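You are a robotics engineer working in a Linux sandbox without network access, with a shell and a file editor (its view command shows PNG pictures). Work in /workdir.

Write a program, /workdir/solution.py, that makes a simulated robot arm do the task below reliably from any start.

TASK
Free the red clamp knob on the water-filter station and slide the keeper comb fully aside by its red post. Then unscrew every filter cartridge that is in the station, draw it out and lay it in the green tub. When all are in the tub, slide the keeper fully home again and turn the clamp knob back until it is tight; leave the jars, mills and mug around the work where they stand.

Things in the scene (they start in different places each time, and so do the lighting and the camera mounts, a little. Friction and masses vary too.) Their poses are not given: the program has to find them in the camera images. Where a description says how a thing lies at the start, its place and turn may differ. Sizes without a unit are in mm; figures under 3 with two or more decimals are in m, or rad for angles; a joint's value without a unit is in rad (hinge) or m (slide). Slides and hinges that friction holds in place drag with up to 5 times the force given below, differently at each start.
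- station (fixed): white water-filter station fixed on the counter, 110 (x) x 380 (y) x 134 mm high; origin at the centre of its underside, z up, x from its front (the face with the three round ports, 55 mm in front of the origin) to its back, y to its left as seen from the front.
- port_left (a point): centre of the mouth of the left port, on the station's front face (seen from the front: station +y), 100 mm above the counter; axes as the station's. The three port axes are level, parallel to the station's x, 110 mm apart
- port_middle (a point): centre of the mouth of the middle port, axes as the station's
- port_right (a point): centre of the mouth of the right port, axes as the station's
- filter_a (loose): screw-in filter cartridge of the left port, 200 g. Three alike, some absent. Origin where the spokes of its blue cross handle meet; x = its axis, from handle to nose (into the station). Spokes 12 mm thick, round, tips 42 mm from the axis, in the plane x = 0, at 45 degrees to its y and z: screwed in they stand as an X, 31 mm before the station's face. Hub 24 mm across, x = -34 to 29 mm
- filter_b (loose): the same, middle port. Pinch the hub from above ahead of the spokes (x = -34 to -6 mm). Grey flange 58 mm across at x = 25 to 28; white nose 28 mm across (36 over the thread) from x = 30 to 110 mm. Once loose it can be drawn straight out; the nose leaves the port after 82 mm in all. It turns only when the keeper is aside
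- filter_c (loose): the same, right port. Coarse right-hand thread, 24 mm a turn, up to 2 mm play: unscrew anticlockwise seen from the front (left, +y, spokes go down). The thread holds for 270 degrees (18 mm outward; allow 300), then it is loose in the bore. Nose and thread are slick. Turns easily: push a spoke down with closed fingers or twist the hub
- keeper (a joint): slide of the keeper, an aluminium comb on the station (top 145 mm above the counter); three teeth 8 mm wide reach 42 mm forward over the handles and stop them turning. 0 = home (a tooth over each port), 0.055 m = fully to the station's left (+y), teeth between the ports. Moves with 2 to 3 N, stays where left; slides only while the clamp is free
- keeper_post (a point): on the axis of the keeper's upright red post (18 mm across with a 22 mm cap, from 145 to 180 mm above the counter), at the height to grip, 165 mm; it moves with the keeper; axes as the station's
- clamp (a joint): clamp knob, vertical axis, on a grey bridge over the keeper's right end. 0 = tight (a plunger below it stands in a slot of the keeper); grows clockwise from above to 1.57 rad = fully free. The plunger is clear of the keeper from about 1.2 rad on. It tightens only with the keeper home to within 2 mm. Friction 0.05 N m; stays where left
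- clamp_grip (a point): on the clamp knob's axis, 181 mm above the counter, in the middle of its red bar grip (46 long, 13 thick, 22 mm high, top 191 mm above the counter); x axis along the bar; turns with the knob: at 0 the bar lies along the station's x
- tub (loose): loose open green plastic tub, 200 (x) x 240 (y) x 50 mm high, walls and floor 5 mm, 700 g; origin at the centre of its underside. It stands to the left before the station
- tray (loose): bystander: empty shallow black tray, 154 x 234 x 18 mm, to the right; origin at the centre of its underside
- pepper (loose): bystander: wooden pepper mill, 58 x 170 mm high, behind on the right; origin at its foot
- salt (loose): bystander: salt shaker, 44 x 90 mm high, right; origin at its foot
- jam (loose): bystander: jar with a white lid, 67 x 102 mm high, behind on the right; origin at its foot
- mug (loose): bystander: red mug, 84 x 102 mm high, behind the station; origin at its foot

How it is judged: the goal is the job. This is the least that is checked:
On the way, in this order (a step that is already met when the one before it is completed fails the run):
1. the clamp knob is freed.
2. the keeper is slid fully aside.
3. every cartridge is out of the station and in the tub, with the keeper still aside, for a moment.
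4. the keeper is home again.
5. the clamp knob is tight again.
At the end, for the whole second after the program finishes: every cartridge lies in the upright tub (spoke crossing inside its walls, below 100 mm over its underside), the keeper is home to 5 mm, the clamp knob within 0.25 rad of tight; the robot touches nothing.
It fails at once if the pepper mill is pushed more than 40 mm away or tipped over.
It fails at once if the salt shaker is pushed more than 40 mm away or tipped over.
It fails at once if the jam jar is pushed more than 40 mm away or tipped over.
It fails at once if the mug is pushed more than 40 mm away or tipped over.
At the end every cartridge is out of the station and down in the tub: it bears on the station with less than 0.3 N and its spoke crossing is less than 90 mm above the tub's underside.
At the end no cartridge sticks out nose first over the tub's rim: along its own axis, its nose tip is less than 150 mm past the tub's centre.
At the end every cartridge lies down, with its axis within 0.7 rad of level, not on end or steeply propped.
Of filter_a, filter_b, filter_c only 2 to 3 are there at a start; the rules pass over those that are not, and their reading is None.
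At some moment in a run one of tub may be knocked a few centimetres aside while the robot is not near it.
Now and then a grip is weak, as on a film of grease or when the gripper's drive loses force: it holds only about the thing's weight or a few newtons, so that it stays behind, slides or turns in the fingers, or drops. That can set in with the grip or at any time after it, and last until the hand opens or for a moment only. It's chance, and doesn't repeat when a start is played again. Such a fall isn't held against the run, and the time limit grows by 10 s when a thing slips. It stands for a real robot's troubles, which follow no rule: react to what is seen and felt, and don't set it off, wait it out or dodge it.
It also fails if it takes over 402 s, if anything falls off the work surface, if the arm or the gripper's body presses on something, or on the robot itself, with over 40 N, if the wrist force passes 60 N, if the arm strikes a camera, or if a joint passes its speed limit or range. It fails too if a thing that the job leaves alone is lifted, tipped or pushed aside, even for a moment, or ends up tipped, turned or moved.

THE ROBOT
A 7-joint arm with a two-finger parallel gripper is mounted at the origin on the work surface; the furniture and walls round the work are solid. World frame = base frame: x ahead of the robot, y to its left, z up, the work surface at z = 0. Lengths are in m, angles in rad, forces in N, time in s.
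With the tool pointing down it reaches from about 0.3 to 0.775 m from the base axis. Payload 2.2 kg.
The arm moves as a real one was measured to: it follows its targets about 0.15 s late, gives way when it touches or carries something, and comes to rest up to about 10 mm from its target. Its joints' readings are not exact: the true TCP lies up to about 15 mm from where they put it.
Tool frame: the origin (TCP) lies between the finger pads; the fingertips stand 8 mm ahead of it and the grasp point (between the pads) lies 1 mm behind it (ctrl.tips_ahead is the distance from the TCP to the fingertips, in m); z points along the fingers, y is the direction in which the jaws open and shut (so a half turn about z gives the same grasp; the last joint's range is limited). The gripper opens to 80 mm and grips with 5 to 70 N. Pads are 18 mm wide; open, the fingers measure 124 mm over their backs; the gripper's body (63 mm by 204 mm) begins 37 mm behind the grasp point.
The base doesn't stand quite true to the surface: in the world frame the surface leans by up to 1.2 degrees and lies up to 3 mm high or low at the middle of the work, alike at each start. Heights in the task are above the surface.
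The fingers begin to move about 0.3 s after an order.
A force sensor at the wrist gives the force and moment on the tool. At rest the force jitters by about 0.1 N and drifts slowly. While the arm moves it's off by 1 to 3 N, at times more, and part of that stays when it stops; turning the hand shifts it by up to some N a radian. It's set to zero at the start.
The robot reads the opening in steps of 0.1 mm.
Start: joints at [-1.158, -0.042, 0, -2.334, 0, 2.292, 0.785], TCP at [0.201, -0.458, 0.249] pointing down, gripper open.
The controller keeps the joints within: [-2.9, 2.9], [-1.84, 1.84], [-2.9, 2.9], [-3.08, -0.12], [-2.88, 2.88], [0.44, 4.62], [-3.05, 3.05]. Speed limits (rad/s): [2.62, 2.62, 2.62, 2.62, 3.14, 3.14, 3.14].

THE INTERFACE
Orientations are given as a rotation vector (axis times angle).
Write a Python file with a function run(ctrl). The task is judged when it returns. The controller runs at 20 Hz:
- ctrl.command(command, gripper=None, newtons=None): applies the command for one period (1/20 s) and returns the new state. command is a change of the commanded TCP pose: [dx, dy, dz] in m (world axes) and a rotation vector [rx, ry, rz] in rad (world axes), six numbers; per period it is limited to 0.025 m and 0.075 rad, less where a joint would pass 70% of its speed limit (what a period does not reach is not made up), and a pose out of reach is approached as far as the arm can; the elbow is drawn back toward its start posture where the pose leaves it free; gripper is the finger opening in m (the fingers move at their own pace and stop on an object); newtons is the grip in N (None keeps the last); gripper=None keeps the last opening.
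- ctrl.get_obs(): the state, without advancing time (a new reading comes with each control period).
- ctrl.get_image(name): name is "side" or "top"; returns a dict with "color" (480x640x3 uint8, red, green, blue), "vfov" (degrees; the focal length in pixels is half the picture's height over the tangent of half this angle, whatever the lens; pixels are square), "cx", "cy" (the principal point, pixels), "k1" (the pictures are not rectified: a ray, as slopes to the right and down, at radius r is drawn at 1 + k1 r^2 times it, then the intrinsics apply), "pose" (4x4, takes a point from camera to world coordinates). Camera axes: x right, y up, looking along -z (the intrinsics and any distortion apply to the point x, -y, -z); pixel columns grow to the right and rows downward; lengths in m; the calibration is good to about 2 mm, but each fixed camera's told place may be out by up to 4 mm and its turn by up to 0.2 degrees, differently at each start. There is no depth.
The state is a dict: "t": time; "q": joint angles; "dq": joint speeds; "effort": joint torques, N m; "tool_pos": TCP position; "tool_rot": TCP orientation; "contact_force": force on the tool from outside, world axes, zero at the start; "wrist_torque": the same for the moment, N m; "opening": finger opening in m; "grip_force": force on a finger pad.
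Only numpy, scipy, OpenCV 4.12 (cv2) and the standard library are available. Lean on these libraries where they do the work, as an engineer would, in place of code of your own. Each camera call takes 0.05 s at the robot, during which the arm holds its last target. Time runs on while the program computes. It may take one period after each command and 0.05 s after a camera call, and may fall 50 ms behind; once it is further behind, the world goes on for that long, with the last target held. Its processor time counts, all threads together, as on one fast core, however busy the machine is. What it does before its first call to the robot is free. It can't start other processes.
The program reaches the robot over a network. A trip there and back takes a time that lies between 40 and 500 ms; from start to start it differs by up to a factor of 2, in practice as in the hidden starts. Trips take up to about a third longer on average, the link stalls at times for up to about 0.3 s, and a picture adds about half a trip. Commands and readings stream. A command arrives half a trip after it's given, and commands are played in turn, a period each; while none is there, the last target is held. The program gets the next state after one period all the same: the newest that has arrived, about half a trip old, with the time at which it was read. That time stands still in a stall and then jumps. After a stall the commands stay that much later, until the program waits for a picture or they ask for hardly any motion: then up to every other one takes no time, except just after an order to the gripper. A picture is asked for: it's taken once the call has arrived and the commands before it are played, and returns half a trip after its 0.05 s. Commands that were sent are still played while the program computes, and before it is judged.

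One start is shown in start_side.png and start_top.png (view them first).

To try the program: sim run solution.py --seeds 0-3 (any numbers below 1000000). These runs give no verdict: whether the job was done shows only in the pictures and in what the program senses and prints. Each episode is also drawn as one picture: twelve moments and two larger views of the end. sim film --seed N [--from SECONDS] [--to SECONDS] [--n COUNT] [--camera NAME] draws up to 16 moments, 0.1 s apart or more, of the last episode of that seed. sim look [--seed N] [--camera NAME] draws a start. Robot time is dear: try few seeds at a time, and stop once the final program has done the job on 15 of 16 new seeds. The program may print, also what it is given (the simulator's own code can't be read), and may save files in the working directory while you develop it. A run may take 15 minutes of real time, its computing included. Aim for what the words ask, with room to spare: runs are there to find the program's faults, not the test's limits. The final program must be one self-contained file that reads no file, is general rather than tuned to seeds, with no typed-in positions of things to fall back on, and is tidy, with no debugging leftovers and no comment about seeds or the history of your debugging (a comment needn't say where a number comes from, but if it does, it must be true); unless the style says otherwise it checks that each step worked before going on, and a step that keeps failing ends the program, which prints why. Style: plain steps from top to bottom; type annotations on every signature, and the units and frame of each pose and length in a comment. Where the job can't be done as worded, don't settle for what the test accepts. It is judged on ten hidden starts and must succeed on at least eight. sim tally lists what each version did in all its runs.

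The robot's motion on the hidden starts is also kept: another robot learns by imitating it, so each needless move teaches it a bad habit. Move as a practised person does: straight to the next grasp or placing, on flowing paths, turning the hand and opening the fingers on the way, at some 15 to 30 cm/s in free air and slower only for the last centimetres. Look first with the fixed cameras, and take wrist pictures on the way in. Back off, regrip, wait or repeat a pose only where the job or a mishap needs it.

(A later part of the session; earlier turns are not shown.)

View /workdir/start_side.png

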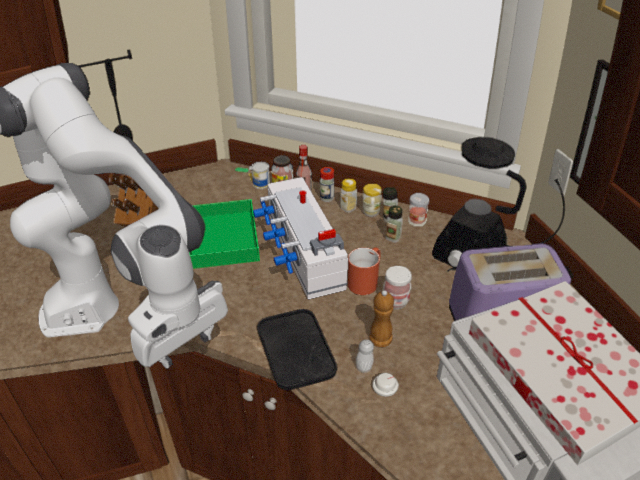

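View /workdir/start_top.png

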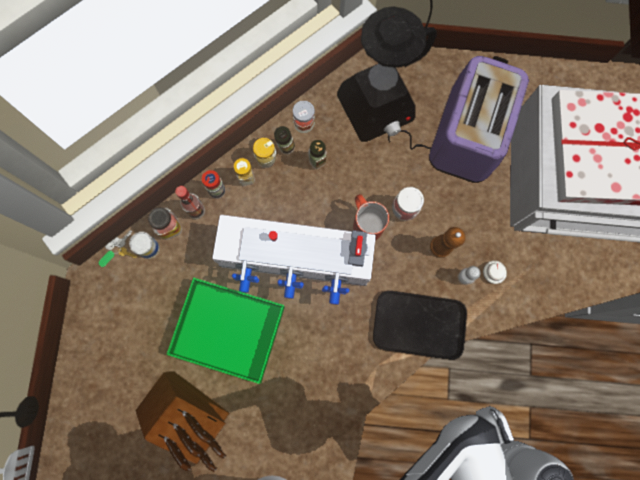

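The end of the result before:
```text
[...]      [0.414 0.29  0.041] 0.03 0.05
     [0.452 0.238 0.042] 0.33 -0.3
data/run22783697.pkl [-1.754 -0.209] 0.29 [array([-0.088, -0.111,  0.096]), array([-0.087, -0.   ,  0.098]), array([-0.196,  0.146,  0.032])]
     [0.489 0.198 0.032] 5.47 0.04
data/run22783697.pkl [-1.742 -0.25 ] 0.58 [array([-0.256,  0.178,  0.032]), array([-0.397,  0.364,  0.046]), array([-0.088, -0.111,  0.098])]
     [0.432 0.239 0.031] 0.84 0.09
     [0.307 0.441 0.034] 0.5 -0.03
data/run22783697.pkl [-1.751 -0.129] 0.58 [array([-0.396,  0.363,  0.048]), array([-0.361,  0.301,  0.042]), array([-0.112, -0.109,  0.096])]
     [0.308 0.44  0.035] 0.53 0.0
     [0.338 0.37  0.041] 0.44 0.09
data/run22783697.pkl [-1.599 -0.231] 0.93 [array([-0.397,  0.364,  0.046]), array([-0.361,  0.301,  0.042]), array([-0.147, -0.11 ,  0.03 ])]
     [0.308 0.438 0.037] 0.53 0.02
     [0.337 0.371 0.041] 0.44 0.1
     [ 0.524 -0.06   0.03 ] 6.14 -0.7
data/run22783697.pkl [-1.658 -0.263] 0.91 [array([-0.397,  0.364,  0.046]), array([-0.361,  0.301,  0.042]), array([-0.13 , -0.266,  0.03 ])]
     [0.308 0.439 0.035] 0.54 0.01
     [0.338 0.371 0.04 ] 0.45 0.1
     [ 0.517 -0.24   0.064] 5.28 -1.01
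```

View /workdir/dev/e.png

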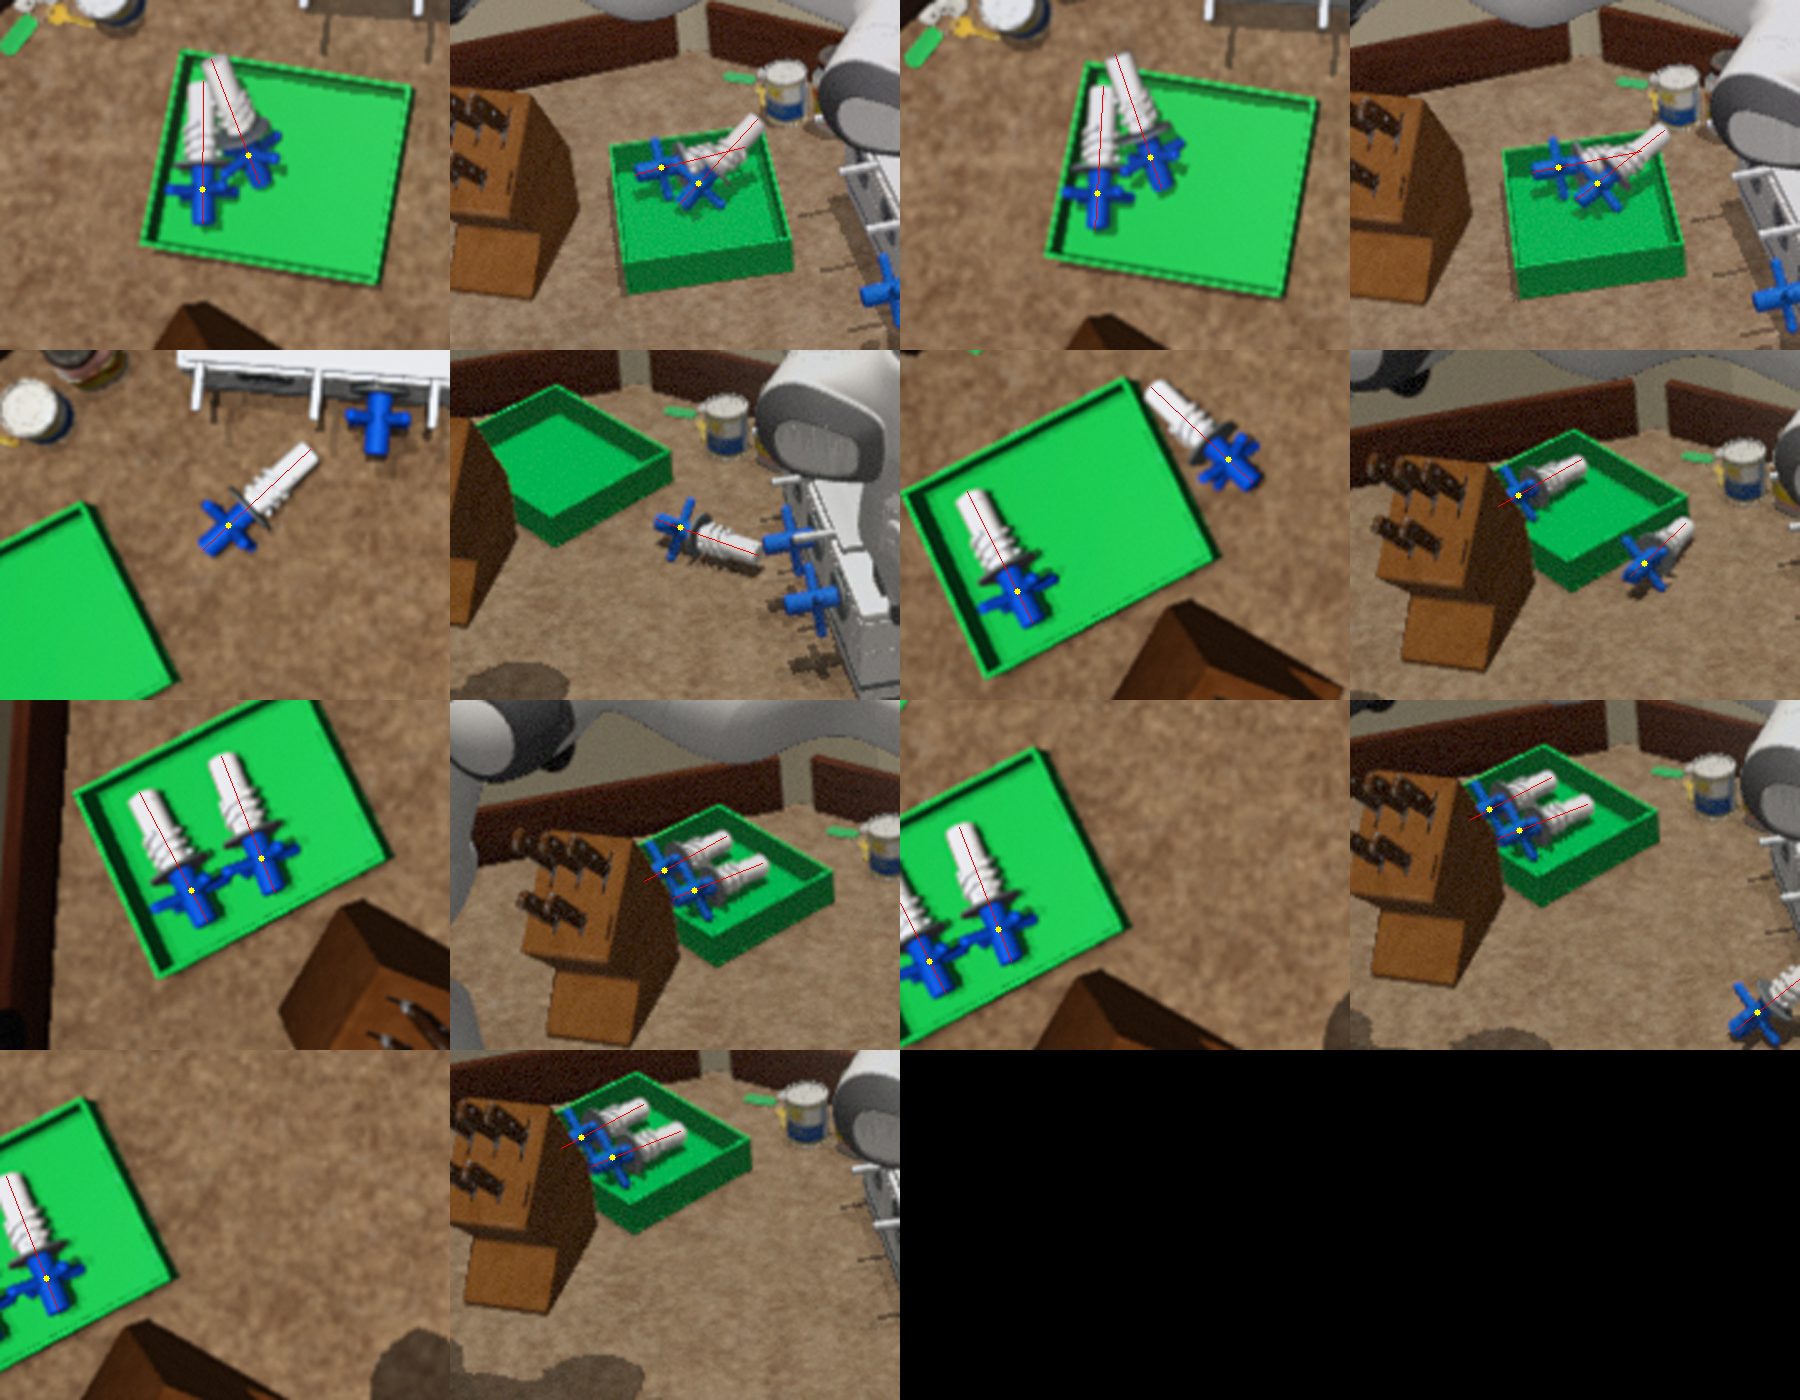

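```bash
cd /workdir; cat -n solution.py | sed -n 1,480p
```

```bash
cd /workdir; cat -n solution.py | sed -n '481,$p'
```

```bash
cd /workdir; cat dev/t2.py dev/wrap.py dev/fault.py dev/plan.json dev/clear.py; sim tally; ls data
```

```text
     1	"""Unlock the water-filter station, move its cartridges into the green tub, lock it again.
     2	
     3	Lengths are in m, angles in rad, forces in N. The frames are:
     4	  world    the robot's base frame as the top camera sees it, heights above the counter
     5	  arm      the same frame as the joint readings give it; touching the station ties it to world
     6	  station, tub, cartridge    as in the task
     7	A pose is [x, y, z, yaw, lean] of the TCP in the arm frame. At yaw = lean = 0 the fingers point
     8	down and the jaws open along y; a positive lean tips the top of the hand towards its own +x.
     9	"""
    10	from __future__ import annotations
    11	
    12	from collections import deque
    13	from dataclasses import dataclass, field
    14	from itertools import product
    15	from typing import Any, Callable
    16	
    17	import cv2
    18	import numpy as np
    19	from scipy.optimize import least_squares, minimize
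    20	from scipy.spatial.transform import Rotation
    21	
    22	Array = np.ndarray
    23	Image = dict[str, Any]
    24	
    25	# The station's build (m, station frame). KNOB and POST were measured in pictures.
    26	PORTS_Y = (0.110, 0.0, -0.110)
    27	AXIS_Z = 0.100
    28	FACE_X = -0.055
    29	SPOKES_X = -0.086  # plane of the spokes of a cartridge that is screwed in
    30	KNOB_X, KNOB_Y, KNOB_BASE_Z = 0.0125, -0.150, 0.170  # the base is the disc under the bar
    31	POST_X, POST_Y, POST_Z = 0.012, 0.050, 0.165  # with the keeper home
    32	KEEPER_TOP_Z = 0.145
    33	KEEPER_TRAVEL = 0.055
    34	
    35	# The cartridge (m, along its axis).
    36	NOSE_X = 0.110
    37	PINCH_X = -0.022
    38	QUARTER_TURN = 0.006  # travel of the thread in a quarter turn
    39	UNSCREWED = 0.020  # travel by which it is loose
    40	
    41	TIPS = 0.008  # m from the TCP to the fingertips
    42	LOOKOUT = np.array([0.56, -0.37, 0.30, 0.0, 0.0])  # pose that leaves both cameras a free view
    43	TRIES = 4  # for the knob and for the keeper
    44	MISHAPS = 8  # for all cartridges together
    45	
    46	
    47	class Mishap(Exception):
    48	    """A step went wrong and may be tried again."""
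    49	
    50	
    51	class Failure(Exception):
    52	    """The job cannot go on."""
    53	
    54	
    55	@dataclass
    56	class Frame:
    57	    """An upright frame."""
    58	
    59	    origin: Array  # m, world
    60	    yaw: float  # rad, world
    61	
    62	    def world(self, points: Any) -> Array:
    63	        """Points (m) from this frame to world."""
    64	        return Rotation.from_euler("z", self.yaw).apply(points) + self.origin
    65	
    66	    def local(self, points: Array) -> Array:
    67	        """Points (m) from world to this frame."""
    68	        return Rotation.from_euler("z", -self.yaw).apply(points - self.origin)
    69	
    70	
    71	@dataclass
    72	class Cartridge:
    73	    """A cartridge that has yet to be moved."""
    74	
    75	    frame: Frame  # at the spoke crossing, x level and towards the nose
    76	    slope: float = 0.0  # rad, nose down
    77	    port_y: float | None = None  # m, station frame; None once it has left its port
    78	    unscrewed: bool = False
    79	
    80	    def along(self, x: Any) -> Array:
    81	        """Points (m, world) on the axis, x m from the spokes towards the nose."""
    82	        return self.frame.world(np.multiply.outer(x, [np.cos(self.slope), 0, -np.sin(self.slope)]))
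    83	
    84	
    85	@dataclass
    86	class Scene:
    87	    """What is known about the work."""
    88	
    89	    station: Frame
    90	    tub: Frame
    91	    waiting: list[Cartridge]
    92	    laid: list[Array] = field(default_factory=list)  # spoke crossing and nose tip of each, m, tub frame
    93	    keeper: float = 0.0  # m aside
    94	    shift: Array = field(default_factory=lambda: np.zeros(3))  # m, arm minus world at the knob
    95	    rise: float = 0.0  # m per m along the station's y by which the counter rises in the arm frame
    96	
    97	    def pose(self, frame: Frame, x: float, y: float, z: float, yaw: float = 0.0, lean: float = 0.0) -> Array:
    98	        """The pose that puts the TCP at x, y, z (m) of the frame, turned by yaw against it."""
    99	        point = frame.world([x, y, z])
   100	        point[2] += self.rise * (self.station.local(point)[1] - KNOB_Y)
   101	        return np.r_[point + self.shift, frame.yaw + yaw, lean]
   102	
   103	    def locate(self, frame: Frame, position: Array) -> Array:
   104	        """A position (m) from the arm frame to the given frame."""
   105	        point = position - self.shift
   106	        point[2] -= self.rise * (self.station.local(point)[1] - KNOB_Y)
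   107	        return frame.local(point)
   108	
   109	
   110	# ---------------------------------------------------------------- seeing
   111	
   112	def focal(image: Image) -> float:
   113	    """Focal length in pixels."""
   114	    return image["color"].shape[0] / 2 / np.tan(np.radians(image["vfov"]) / 2)
   115	
   116	
   117	def project(image: Image, points: Array) -> Array:
   118	    """Pixels (column, row) of points (m, world)."""
   119	    seen = (points - image["pose"][:3, 3]) @ image["pose"][:3, :3]
   120	    slopes = seen[..., :2] * [1, -1] / -seen[..., 2:]
   121	    slopes *= 1 + image["k1"] * (slopes**2).sum(axis=-1, keepdims=True)
   122	    return slopes * focal(image) + [image["cx"], image["cy"]]
   123	
   124	
   125	def unproject(image: Image, pixels: Array, height: Any) -> Array:
   126	    """Points (m, world) where the pixels' rays are at the given height (m)."""
   127	    matrix = np.array([[focal(image), 0, image["cx"]], [0, focal(image), image["cy"]], [0, 0, 1]])
   128	    pixels = np.asarray(pixels, float).reshape(-1, 1, 2)
   129	    slopes = cv2.undistortPoints(pixels, matrix, np.array([image["k1"], 0, 0, 0]))[:, 0]
   130	    rays = np.c_[slopes * [1, -1], -np.ones(len(slopes))] @ image["pose"][:3, :3].T
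   131	    eye = image["pose"][:3, 3]
   132	    return eye + rays * (height - eye[2]) / rays[:, 2:]
   133	
   134	
   135	def colour_mask(image: Image, colour: str) -> Array:
   136	    """1 where the picture is red, green, blue or white, lit or shaded."""
   137	    r, g, b = cv2.split(cv2.GaussianBlur(image["color"], (0, 0), 0.7).astype(np.float32))
   138	    if colour == "red":
   139	        mask = (r - np.maximum(g, b) > 45) & (np.maximum(g, b) < 0.52 * r) & (g - b < 0.15 * r)
   140	    elif colour == "green":
   141	        mask = (g - np.maximum(r, b) > 12) & (np.maximum(r, b) < 0.72 * g)
   142	    elif colour == "blue":
   143	        mask = (b - r > 22) & (r < 0.6 * b) & (g < 0.85 * b)
   144	    else:
   145	        darkest = np.minimum(np.minimum(r, g), b)
   146	        mask = (darkest > 50) & (darkest > 0.78 * np.maximum(np.maximum(r, g), b))
   147	    return mask.astype(np.uint8)
   148	
   149	
   150	def depth_map(image: Image, colour: str) -> Array:
   151	    """How many pixels deep each pixel lies in a patch of the colour."""
   152	    return cv2.distanceTransform(colour_mask(image, colour), cv2.DIST_L2, 5)
   153	
   154	
   155	def sample(image: Image, values: Array, points: Array) -> Array:
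   156	    """A map's values where the points (m, world; rows x columns x 3) appear in the image."""
   157	    return cv2.remap(values, project(image, points).astype(np.float32), None, cv2.INTER_LINEAR)
   158	
   159	
   160	def red_blobs(top: Image, height: float, least: int, most: int) -> Array:
   161	    """Centres (m, world, at the given height) of the red patches of least to most pixels."""
   162	    _, _, stats, centres = cv2.connectedComponentsWithStats(colour_mask(top, "red"))
   163	    areas = stats[:, cv2.CC_STAT_AREA]
   164	    centres = centres[(areas >= least) & (areas <= most)]
   165	    return unproject(top, centres, height) if len(centres) else np.zeros((0, 3))
   166	
   167	
   168	def find_station(top: Image) -> tuple[Frame, list[Cartridge]]:
   169	    """The station, from the red knob and post that have blue handles before them, and its cartridges."""
   170	    blue = depth_map(top, "blue")
   171	    span = complex(POST_X - KNOB_X, POST_Y - KNOB_Y)  # m, station frame
   172	    for knob, post in product(red_blobs(top, 0.186, 50, 180), red_blobs(top, 0.175, 30, 110)):
   173	        seen = complex(*(post - knob)[:2])  # m, world
   174	        if abs(abs(seen) - abs(span)) > 0.008:
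   175	            continue
   176	        station = Frame(np.zeros(3), float(np.angle(seen / span)))
   177	        station.origin = np.r_[knob[:2], 0] - station.world([KNOB_X, KNOB_Y, 0])
   178	        cartridges = [Cartridge(Frame(station.world([SPOKES_X, y, AXIS_Z]), station.yaw), port_y=y) for y in PORTS_Y]
   179	        cartridges = [c for c in cartridges if sample(top, blue, c.along([PINCH_X])[None]).item() > 1.5]
   180	        if len(cartridges) >= 2:
   181	            return station, cartridges
   182	    raise Failure("the station is not in view")
   183	
   184	
   185	def find_keeper(top: Image, station: Frame) -> float | None:
   186	    """How far (m) the keeper is aside, if its post is in view."""
   187	    for x, y, _ in (station.local(post) for post in red_blobs(top, 0.175, 30, 110)):
   188	        if abs(x - POST_X) < 0.01 and -0.01 < y - POST_Y < KEEPER_TRAVEL + 0.01:
   189	            return y - POST_Y
   190	    return None
   191	
   192	
   193	def find_tub(images: list[Image], last: Frame | None = None) -> Frame:
   194	    """Fit the tub's silhouette to the green outlines. With a last place known, part of it may be hidden."""
   195	    corners = np.array(list(product((-0.1, 0.1), (-0.12, 0.12), (0.004, 0.054))))  # m, tub frame
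   196	    outlines = []
   197	    for image in images:
   198	        contours, _ = cv2.findContours(colour_mask(image, "green"), cv2.RETR_EXTERNAL, cv2.CHAIN_APPROX_NONE)
   199	        parts = [contour[::3, 0] for contour in contours if cv2.contourArea(contour) > 200]
   200	        if parts:
   201	            outlines.append((image, np.vstack(parts).astype(float)))
   202	    if not outlines:
   203	        if last is None:
   204	            raise Failure("the tub is not in view")
   205	        return last
   206	    if last is None:
   207	        (x, y), (width, length), turn = cv2.minAreaRect(unproject(*outlines[0], 0.05)[:, :2].astype(np.float32))
   208	        last = Frame(np.array([x, y, 0]), np.radians((turn + (180 if width > length else 90)) % 180 - 90))
   209	    start = np.r_[last.origin[:2], last.yaw]
   210	
   211	    def misfit(place: Array, slack: float) -> Array:
   212	        """Pixels between outline and silhouette; an outline far inside it is the edge of something in front."""
   213	        gaps = [(place - start) * [15, 15, 2]]
   214	        for view, outline in outlines:
   215	            pixels = project(view, Frame(np.r_[place[:2], 0], place[2]).world(corners))
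   216	            hull = pixels[cv2.convexHull(pixels.astype(np.float32), returnPoints=False)[:, 0]]
   217	            edges = np.roll(hull, -1, axis=0) - hull
   218	            normals = edges[:, ::-1] * [1, -1] / np.linalg.norm(edges, axis=1, keepdims=True)
   219	            outside = (outline @ normals.T - (hull * normals).sum(axis=1)).max(axis=1) + 0.3
   220	            gaps.append(np.where(outside > 0, outside, slack * np.tanh(outside / slack)))
   221	        return np.concatenate(gaps)
   222	
   223	    def fit(place: Array, slack: float) -> Any:
   224	        return least_squares(misfit, place, args=(slack,), x_scale=[1, 1, 8], xtol=1e-3, max_nfev=12)
   225	
   226	    best = min(fit(start, 1.5), fit(fit(start, 8.0).x, 1.5), key=lambda result: result.cost).x
   227	    return Frame(np.r_[best[:2], 0], best[2])
   228	
   229	
   230	def find_handles(top: Image, side: Image, count: int) -> list[Array]:
   231	    """Rough places (m, world) of up to count blue handles: the thickest blue patches seen from the top."""
   232	    blue = np.argwhere(colour_mask(top, "blue"))[:, ::-1]
   233	    peaks = cv2.GaussianBlur(depth_map(top, "blue"), (0, 0), 2)
   234	    side_peaks = cv2.GaussianBlur(depth_map(side, "blue"), (0, 0), 3)
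   235	    handles = []
   236	    while len(handles) < count and peaks.max() > 2.0:
   237	        pixel = peak = np.array(cv2.minMaxLoc(peaks)[3])
   238	        for _ in range(3):
   239	            pixel = blue[np.linalg.norm(blue - pixel, axis=1) < 15].mean(axis=0)
   240	        for spot in (pixel, peak):
   241	            cv2.circle(peaks, np.round(spot).astype(int), 17, 0, -1)
   242	        ray = unproject(top, pixel, np.arange(0.03, 0.125, 0.002)[:, None])
   243	        handles.append(ray[np.argmax(sample(side, side_peaks, ray[None]))])
   244	    return handles
   245	
   246	
   247	def cartridge_parts() -> tuple[Array, list[int]]:
   248	    """The cartridge as cylinders: their rim points (m, cartridge frame) and whether they are blue (1) or not (2)."""
   249	    angles = np.arange(8) * np.pi / 4
   250	    parts = [np.array([[x, radius * np.cos(a), radius * np.sin(a)] for x in ends for a in angles]) for ends, radius in (
   251	        ((-0.034, -0.006), 0.012), ((-0.006, 0.025), 0.013), ((-0.041, 0.041), 0.006),
   252	        ((0.025, 0.028), 0.029), ((0.028, 0.068), 0.017), ((0.068, NOSE_X), 0.014))]
   253	    spokes = parts.pop(2)
   254	    return np.array(parts + [spokes[:, [1, 0, 2]], spokes[:, [1, 2, 0]]]), [1, 1, 2, 2, 2, 1, 1]
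   255	
   256	
   257	def box_mask(image: Image, frame: Frame, xs: tuple, ys: tuple, zs: tuple) -> Array:
   258	    """True where a box (its limits in m, in the frame) appears in the image."""
   259	    hull = cv2.convexHull(project(image, frame.world(list(product(xs, ys, zs)))).round().astype(np.int32))
   260	    return cv2.fillConvexPoly(np.zeros(image["color"].shape[:2], np.uint8), hull, 1) > 0
   261	
   262	
   263	def fit_cartridges(images: list[Image], handles: list[Array], scene: Scene) -> list[Cartridge]:
   264	    """Fit the cartridges at the handles by drawing them into the pictures, wherever and however they lie."""
   265	    parts, colours = cartridge_parts()
   266	    rewards = []  # for each image: what it earns to draw nothing, blue or white on each pixel
   267	    for image in images:
   268	        blue, white = (2.0 * colour_mask(image, colour) - 1 for colour in ("blue", "white"))
   269	        white[box_mask(image, scene.station, (FACE_X, -FACE_X), (-0.19, 0.19), (0, 0.145)) & (white > 0)] = 0.2
   270	        wall = box_mask(image, scene.tub, (-0.1, 0.1), (-0.12, -0.115), (0, 0.055)) & (colour_mask(image, "green") > 0)
   271	        blue[wall] = white[wall] = 0  # the tub's near wall hides what lies behind it
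   272	        rewards.append(np.stack([0 * blue, cv2.GaussianBlur(blue, (0, 0), 1), cv2.GaussianBlur(white, (0, 0), 1)]))
   273	
   274	    def outlines(place: Array) -> list[list[tuple[float, Array, int]]]:
   275	        """For each image, each part's distance, outline and colour. place is x, y, z (m, world), roll, slope, yaw."""
   276	        points = parts @ Rotation.from_euler("xyz", place[3:]).as_matrix().T + place[:3]
   277	        return [list(zip(np.linalg.norm(points.mean(axis=1) - image["pose"][:3, 3], axis=1),
   278	                         map(cv2.convexHull, (16 * project(image, points)).astype(np.int32)), colours))
   279	                for image in images]
   280	
   281	    def misfit(place: Array, others: list, corners: list[Array]) -> float:
   282	        """Low where this cartridge and the others' outlines together explain the pictures round the handle."""
   283	        cost = 2e4 * (max(0.028 - place[2], 0) + max(0.012 - place[2] + NOSE_X * np.sin(place[4]), 0))
   284	        for reward, (left, up), *shapes in zip(rewards, corners, outlines(place), *others):
   285	            window = reward[:, up:up + 140, left:left + 140]
   286	            drawing = np.zeros(window.shape[1:], np.uint8)
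   287	            for _, hull, colour in sorted(sum(shapes, []), key=lambda shape: -shape[0]):
   288	                cv2.fillConvexPoly(drawing, hull - np.int32([16 * left, 16 * up]), colour, cv2.LINE_8, 4)
   289	            cost -= window[1][drawing == 1].sum() + window[2][drawing == 2].sum()
   290	        return cost
   291	
   292	    places: dict[int, Array] = {}
   293	    simplex = np.vstack([np.zeros(6), np.diag([0.008, 0.008, 0.01, 0.35, 0.2, 0.2])])
   294	    for index, handle in 2 * list(enumerate(handles)):  # the second round has all the neighbours in place
   295	        known = ([outlines(place) for i, place in places.items() if i != index],
   296	                 [np.maximum(project(image, handle).astype(int) - 70, 0) for image in images])
   297	        ray = unproject(images[0], project(images[0], handle), np.array([[0.038], [0.07]]))
   298	        starts = [np.r_[point, np.pi / 4, slope, yaw] for point in ray
   299	                  for slope in (-0.7, -0.3, 0.15, 0.55) for yaw in np.radians(np.arange(0, 360, 20))]
   300	        starts = sorted(starts, key=lambda start: misfit(start, *known))[:2] + ([places[index]] if index in places else [])
   301	        fits = [minimize(misfit, start, known, "Nelder-Mead", options={"initial_simplex": start + simplex, "maxfev": 130})
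   302	                for start in starts]
   303	        places[index] = min(fits, key=lambda fit: fit.fun).x
   304	    return [Cartridge(Frame(place[:3], place[5]), place[4]) for place in places.values()]
   305	
   306	
   307	def shows(image: Image, colour: str, points: Array, radius: int) -> Array:
   308	    """For each point (m, world), the share of the pixels within the radius that have the colour."""
   309	    share = cv2.blur(colour_mask(image, colour).astype(np.float32), (2 * radius + 1, 2 * radius + 1))
   310	    return sample(image, share, points[None])[0]
   311	
   312	
   313	# ---------------------------------------------------------------- moving
   314	
   315	DT = 0.05  # s, control period
   316	TURN_RATE = 1.2  # rad/s
   317	BLEND = np.hanning(9)[1:-1] / np.hanning(9).sum()  # rounds the corners between moves
   318	FORCE_LIMIT = 30.0  # N
   319	# Modified Denavit-Hartenberg a (m), d (m) and the sine of the twist, for each joint.
   320	LINKS = ((0, 0.333, 0), (0, 0, -1), (0, 0.316, 1), (0.0825, 0, 1), (-0.0825, 0.384, -1), (0, 0, 1), (0.088, 0, 1))
   321	# A spring model of how the arm falls short of its target; friction and sag (N m) are fitted to recorded moves.
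   322	JOINT_STIFFNESS = np.diag([40, 30, 50, 25, 35, 25, 10])
   323	TOOL_STIFFNESS = np.diag([750, 750, 750, 15, 15, 15])
   324	FRICTION = np.array([0.3, 1.45, 0.35, 0.55, 0.85, 1.35, 0.35])
   325	SAG = np.array([0.3, -0.8, 0.3, 1.0, 0.0, 0.0, 0.0])
   326	INERTIA = np.array([0.0, 0.0025, 0.003])  # s^2: m of lead per m/s^2, arm frame
   327	
   328	
   329	def jacobian(q: Array) -> Array:
   330	    """TCP motion (m and rad, arm frame) per joint motion."""
   331	    turn, origin, axes, origins = np.eye(3), np.zeros(3), [], []
   332	    for (a, d, twist), angle in zip(LINKS, q):
   333	        flat, c, s = float(twist == 0), np.cos(angle), np.sin(angle)
   334	        origin = origin + turn @ [a, -d * twist, d * flat]
   335	        turn = turn @ [[c, -s, 0], [s * flat, c * flat, -twist], [s * twist, c * twist, flat]]
   336	        axes.append(turn[:, 2])
   337	        origins.append(origin)
   338	    tcp = origin + 0.21 * turn[:, 2]
   339	    return np.vstack([np.cross(axes, tcp - np.array(origins)).T, np.transpose(axes)])
   340	
   341	
   342	def attitude(pose: Array) -> Rotation:
   343	    """The tool's orientation at a pose."""
   344	    return Rotation.from_euler("xyz", [np.pi, pose[4], pose[3]])
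   345	
   346	
   347	def capped(vector: Array, limit: float) -> Array:
   348	    """The vector, shortened to the limit if it is longer."""
   349	    return vector * min(1.0, limit / (np.linalg.norm(vector) + 1e-12))
   350	
   351	
   352	def above(pose: Array, height: float) -> Array:
   353	    """The pose raised by height (m)."""
   354	    return pose + [0, 0, height, 0, 0]
   355	
   356	
   357	class Arm:
   358	    """Streams moves that flow into each other, and makes up for the joints' friction."""
   359	
   360	    def __init__(self, ctrl: Any) -> None:
   361	        self.ctrl = ctrl
   362	        self.state = ctrl.get_obs()
   363	        self.sent_position = self.position.copy()  # m, arm frame: the controller's target
   364	        self.sent_attitude = Rotation.from_rotvec(self.state["tool_rot"])
   365	        self.aim = np.r_[self.position, self.yaw, 0.0]  # pose on the path with corners
   366	        self.aims = np.tile(self.aim, (len(BLEND), 1))
   367	        self.goal = self.aim.copy()  # pose on the rounded path
   368	        self.goals = deque([self.goal] * 16, maxlen=16)  # the readings show one of these
   369	        self.trim = np.zeros(5)  # pose offset that cancels the drift of the summed commands
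   370	        self.sliding = np.zeros(7)  # -1 to 1: the way each joint last moved
   371	        self.readings = deque([self.state], maxlen=8)  # the newest states, none twice
   372	        self.spread = self.opening  # m, the width the fingers were last opened to
   373	        self.grip = (self.spread, 30.0)  # m and N
   374	
   375	    @property
   376	    def position(self) -> Array:
   377	        """TCP, m, arm frame."""
   378	        return self.state["tool_pos"]
   379	
   380	    @property
   381	    def yaw(self) -> float:
   382	        """Of the hand, rad, arm frame."""
   383	        x_axis = Rotation.from_rotvec(self.state["tool_rot"]).apply([1, 0, 0])
   384	        return float(np.arctan2(x_axis[1], x_axis[0]))
   385	
   386	    @property
   387	    def opening(self) -> float:
   388	        """Between the pads, m."""
   389	        return self.state["opening"]
   390	
   391	    def recent(self, key: str, count: int) -> Array:
   392	        """The last count readings of one quantity, oldest first."""
   393	        return np.array([state[key] for state in self.readings])[-count:]
   394	
   395	    def step(self) -> None:
   396	        """One control period towards the aim."""
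   397	        self.aims = np.vstack([self.aims[1:], self.aim])
   398	        goal = BLEND @ self.aims
   399	        motion = np.r_[goal[:3] - self.goal[:3], (attitude(goal) * attitude(self.goal).inv()).as_rotvec()]
   400	        acceleration = (motion[:3] - (self.goals[-1] - self.goals[-2])[:3]) / DT**2
   401	        self.goal = goal
   402	        self.goals.append(goal.copy())
   403	
   404	        jac = jacobian(self.state["q"])
   405	        turning = np.linalg.lstsq(jac, motion, rcond=None)[0]
   406	        self.sliding = np.clip(self.sliding + np.clip(turning / 0.0015, -0.7, 0.7), -1, 1)
   407	        lead = jac @ np.linalg.solve(JOINT_STIFFNESS + jac.T @ TOOL_STIFFNESS @ jac, FRICTION * self.sliding + SAG)
   408	        lead[:3] += capped(INERTIA * acceleration, 0.005)
   409	
   410	        target = goal + self.trim
   411	        shift = capped(target[:3] + lead[:3] - self.sent_position, 0.022)
   412	        spin = capped((Rotation.from_rotvec(lead[3:]) * attitude(target) * self.sent_attitude.inv()).as_rotvec(), 0.07)
   413	        self.sent_position += shift
   414	        self.sent_attitude = Rotation.from_rotvec(spin) * self.sent_attitude
   415	        self.state = self.ctrl.command(np.r_[shift, spin], *self.grip)
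   416	        if self.state["t"] > self.readings[-1]["t"]:
   417	            self.readings.append(self.state)
   418	            self.adjust_trim()
   419	
   420	    def adjust_trim(self) -> None:
   421	        """While the hand is free and empty, slowly cancel its distance from the path."""
   422	        if np.linalg.norm(self.recent("contact_force", 4), axis=1).max() > 3.0 or self.state["grip_force"] > 0.5:
   423	            return
   424	        _, lean, yaw = Rotation.from_rotvec(self.state["tool_rot"]).as_euler("xyz")
   425	        errors = np.linspace(list(self.goals)[:-5], list(self.goals)[1:-4], 5).reshape(-1, 5) - [*self.position, yaw, lean]
   426	        errors[:, 3] = (errors[:, 3] + np.pi) % (2 * np.pi) - np.pi
   427	        nearest = errors[np.argmin(np.linalg.norm(errors * [1, 1, 1, 0.1, 0.1], axis=1))]
   428	        self.trim += 0.025 * nearest
   429	
   430	    def move(self, pose: Array, speed: float = 0.25, until: Callable[[], Any] | None = None) -> bool:
   431	        """Head straight for the pose at speed (m/s). True if until() ended the move early."""
   432	        change = pose - self.aim
   433	        seconds = max(np.linalg.norm(change[:3]) / speed, np.linalg.norm(change[3:]) / TURN_RATE)
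   434	        count = max(1, round(seconds / DT))
   435	        for _ in range(count):
   436	            self.aim = self.aim + change / count
   437	            self.step()
   438	            if until and until():
   439	                return True
   440	            if np.linalg.norm(self.recent("contact_force", 2), axis=1).min() > FORCE_LIMIT:
   441	                self.stop()
   442	                raise Mishap("the hand ran into something")
   443	        return False
   444	
   445	    def wait(self, seconds: float, until: Callable[[], Any] | None = None) -> bool:
   446	        """Keep the aim. True if until() ended the wait early."""
   447	        for _ in range(round(seconds / DT)):
   448	            self.step()
   449	            if until and until():
   450	                return True
   451	        return False
   452	
   453	    def stop(self) -> None:
   454	        """Stay where the TCP is, without pressing on."""
   455	        self.aim = np.r_[self.position, self.goal[3:]]
   456	        self.goal = self.aim.copy()
   457	        self.aims[:] = self.aim
   458	        self.goals.extend([self.aim.copy()] * len(self.goals))
   459	        self.sliding[:6] = 0
   460	
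   461	    def give_way(self) -> None:
   462	        """Let the level position follow a fixed thing that the fingers hold."""
   463	        shift = 0.2 * (self.position - self.goal[:3])[:2]  # m, arm frame
   464	        self.aim[:2] += shift
   465	        self.goal[:2] += shift
   466	        self.aims[:, :2] += shift
   467	        self.goals = deque((goal + np.r_[shift, 0, 0, 0] for goal in self.goals), maxlen=len(self.goals))
   468	        self.sliding[:6] *= 0.7
   469	
   470	    def touch_down(self, newtons: float, *legs: tuple[Array, float]) -> bool:
   471	        """Lower along the legs (pose, speed in m/s) and stop on contact. True if there was one."""
   472	        rest = np.median(self.recent("contact_force", 8)[:, 2])
   473	
   474	        def touched() -> bool:
   475	            return self.recent("contact_force", 2)[:, 2].min() - rest > newtons
   476	
   477	        found = any(self.move(pose, speed, touched) for pose, speed in legs) or self.wait(0.35, touched)
   478	        if found:
   479	            self.stop()
   480	        return found
```

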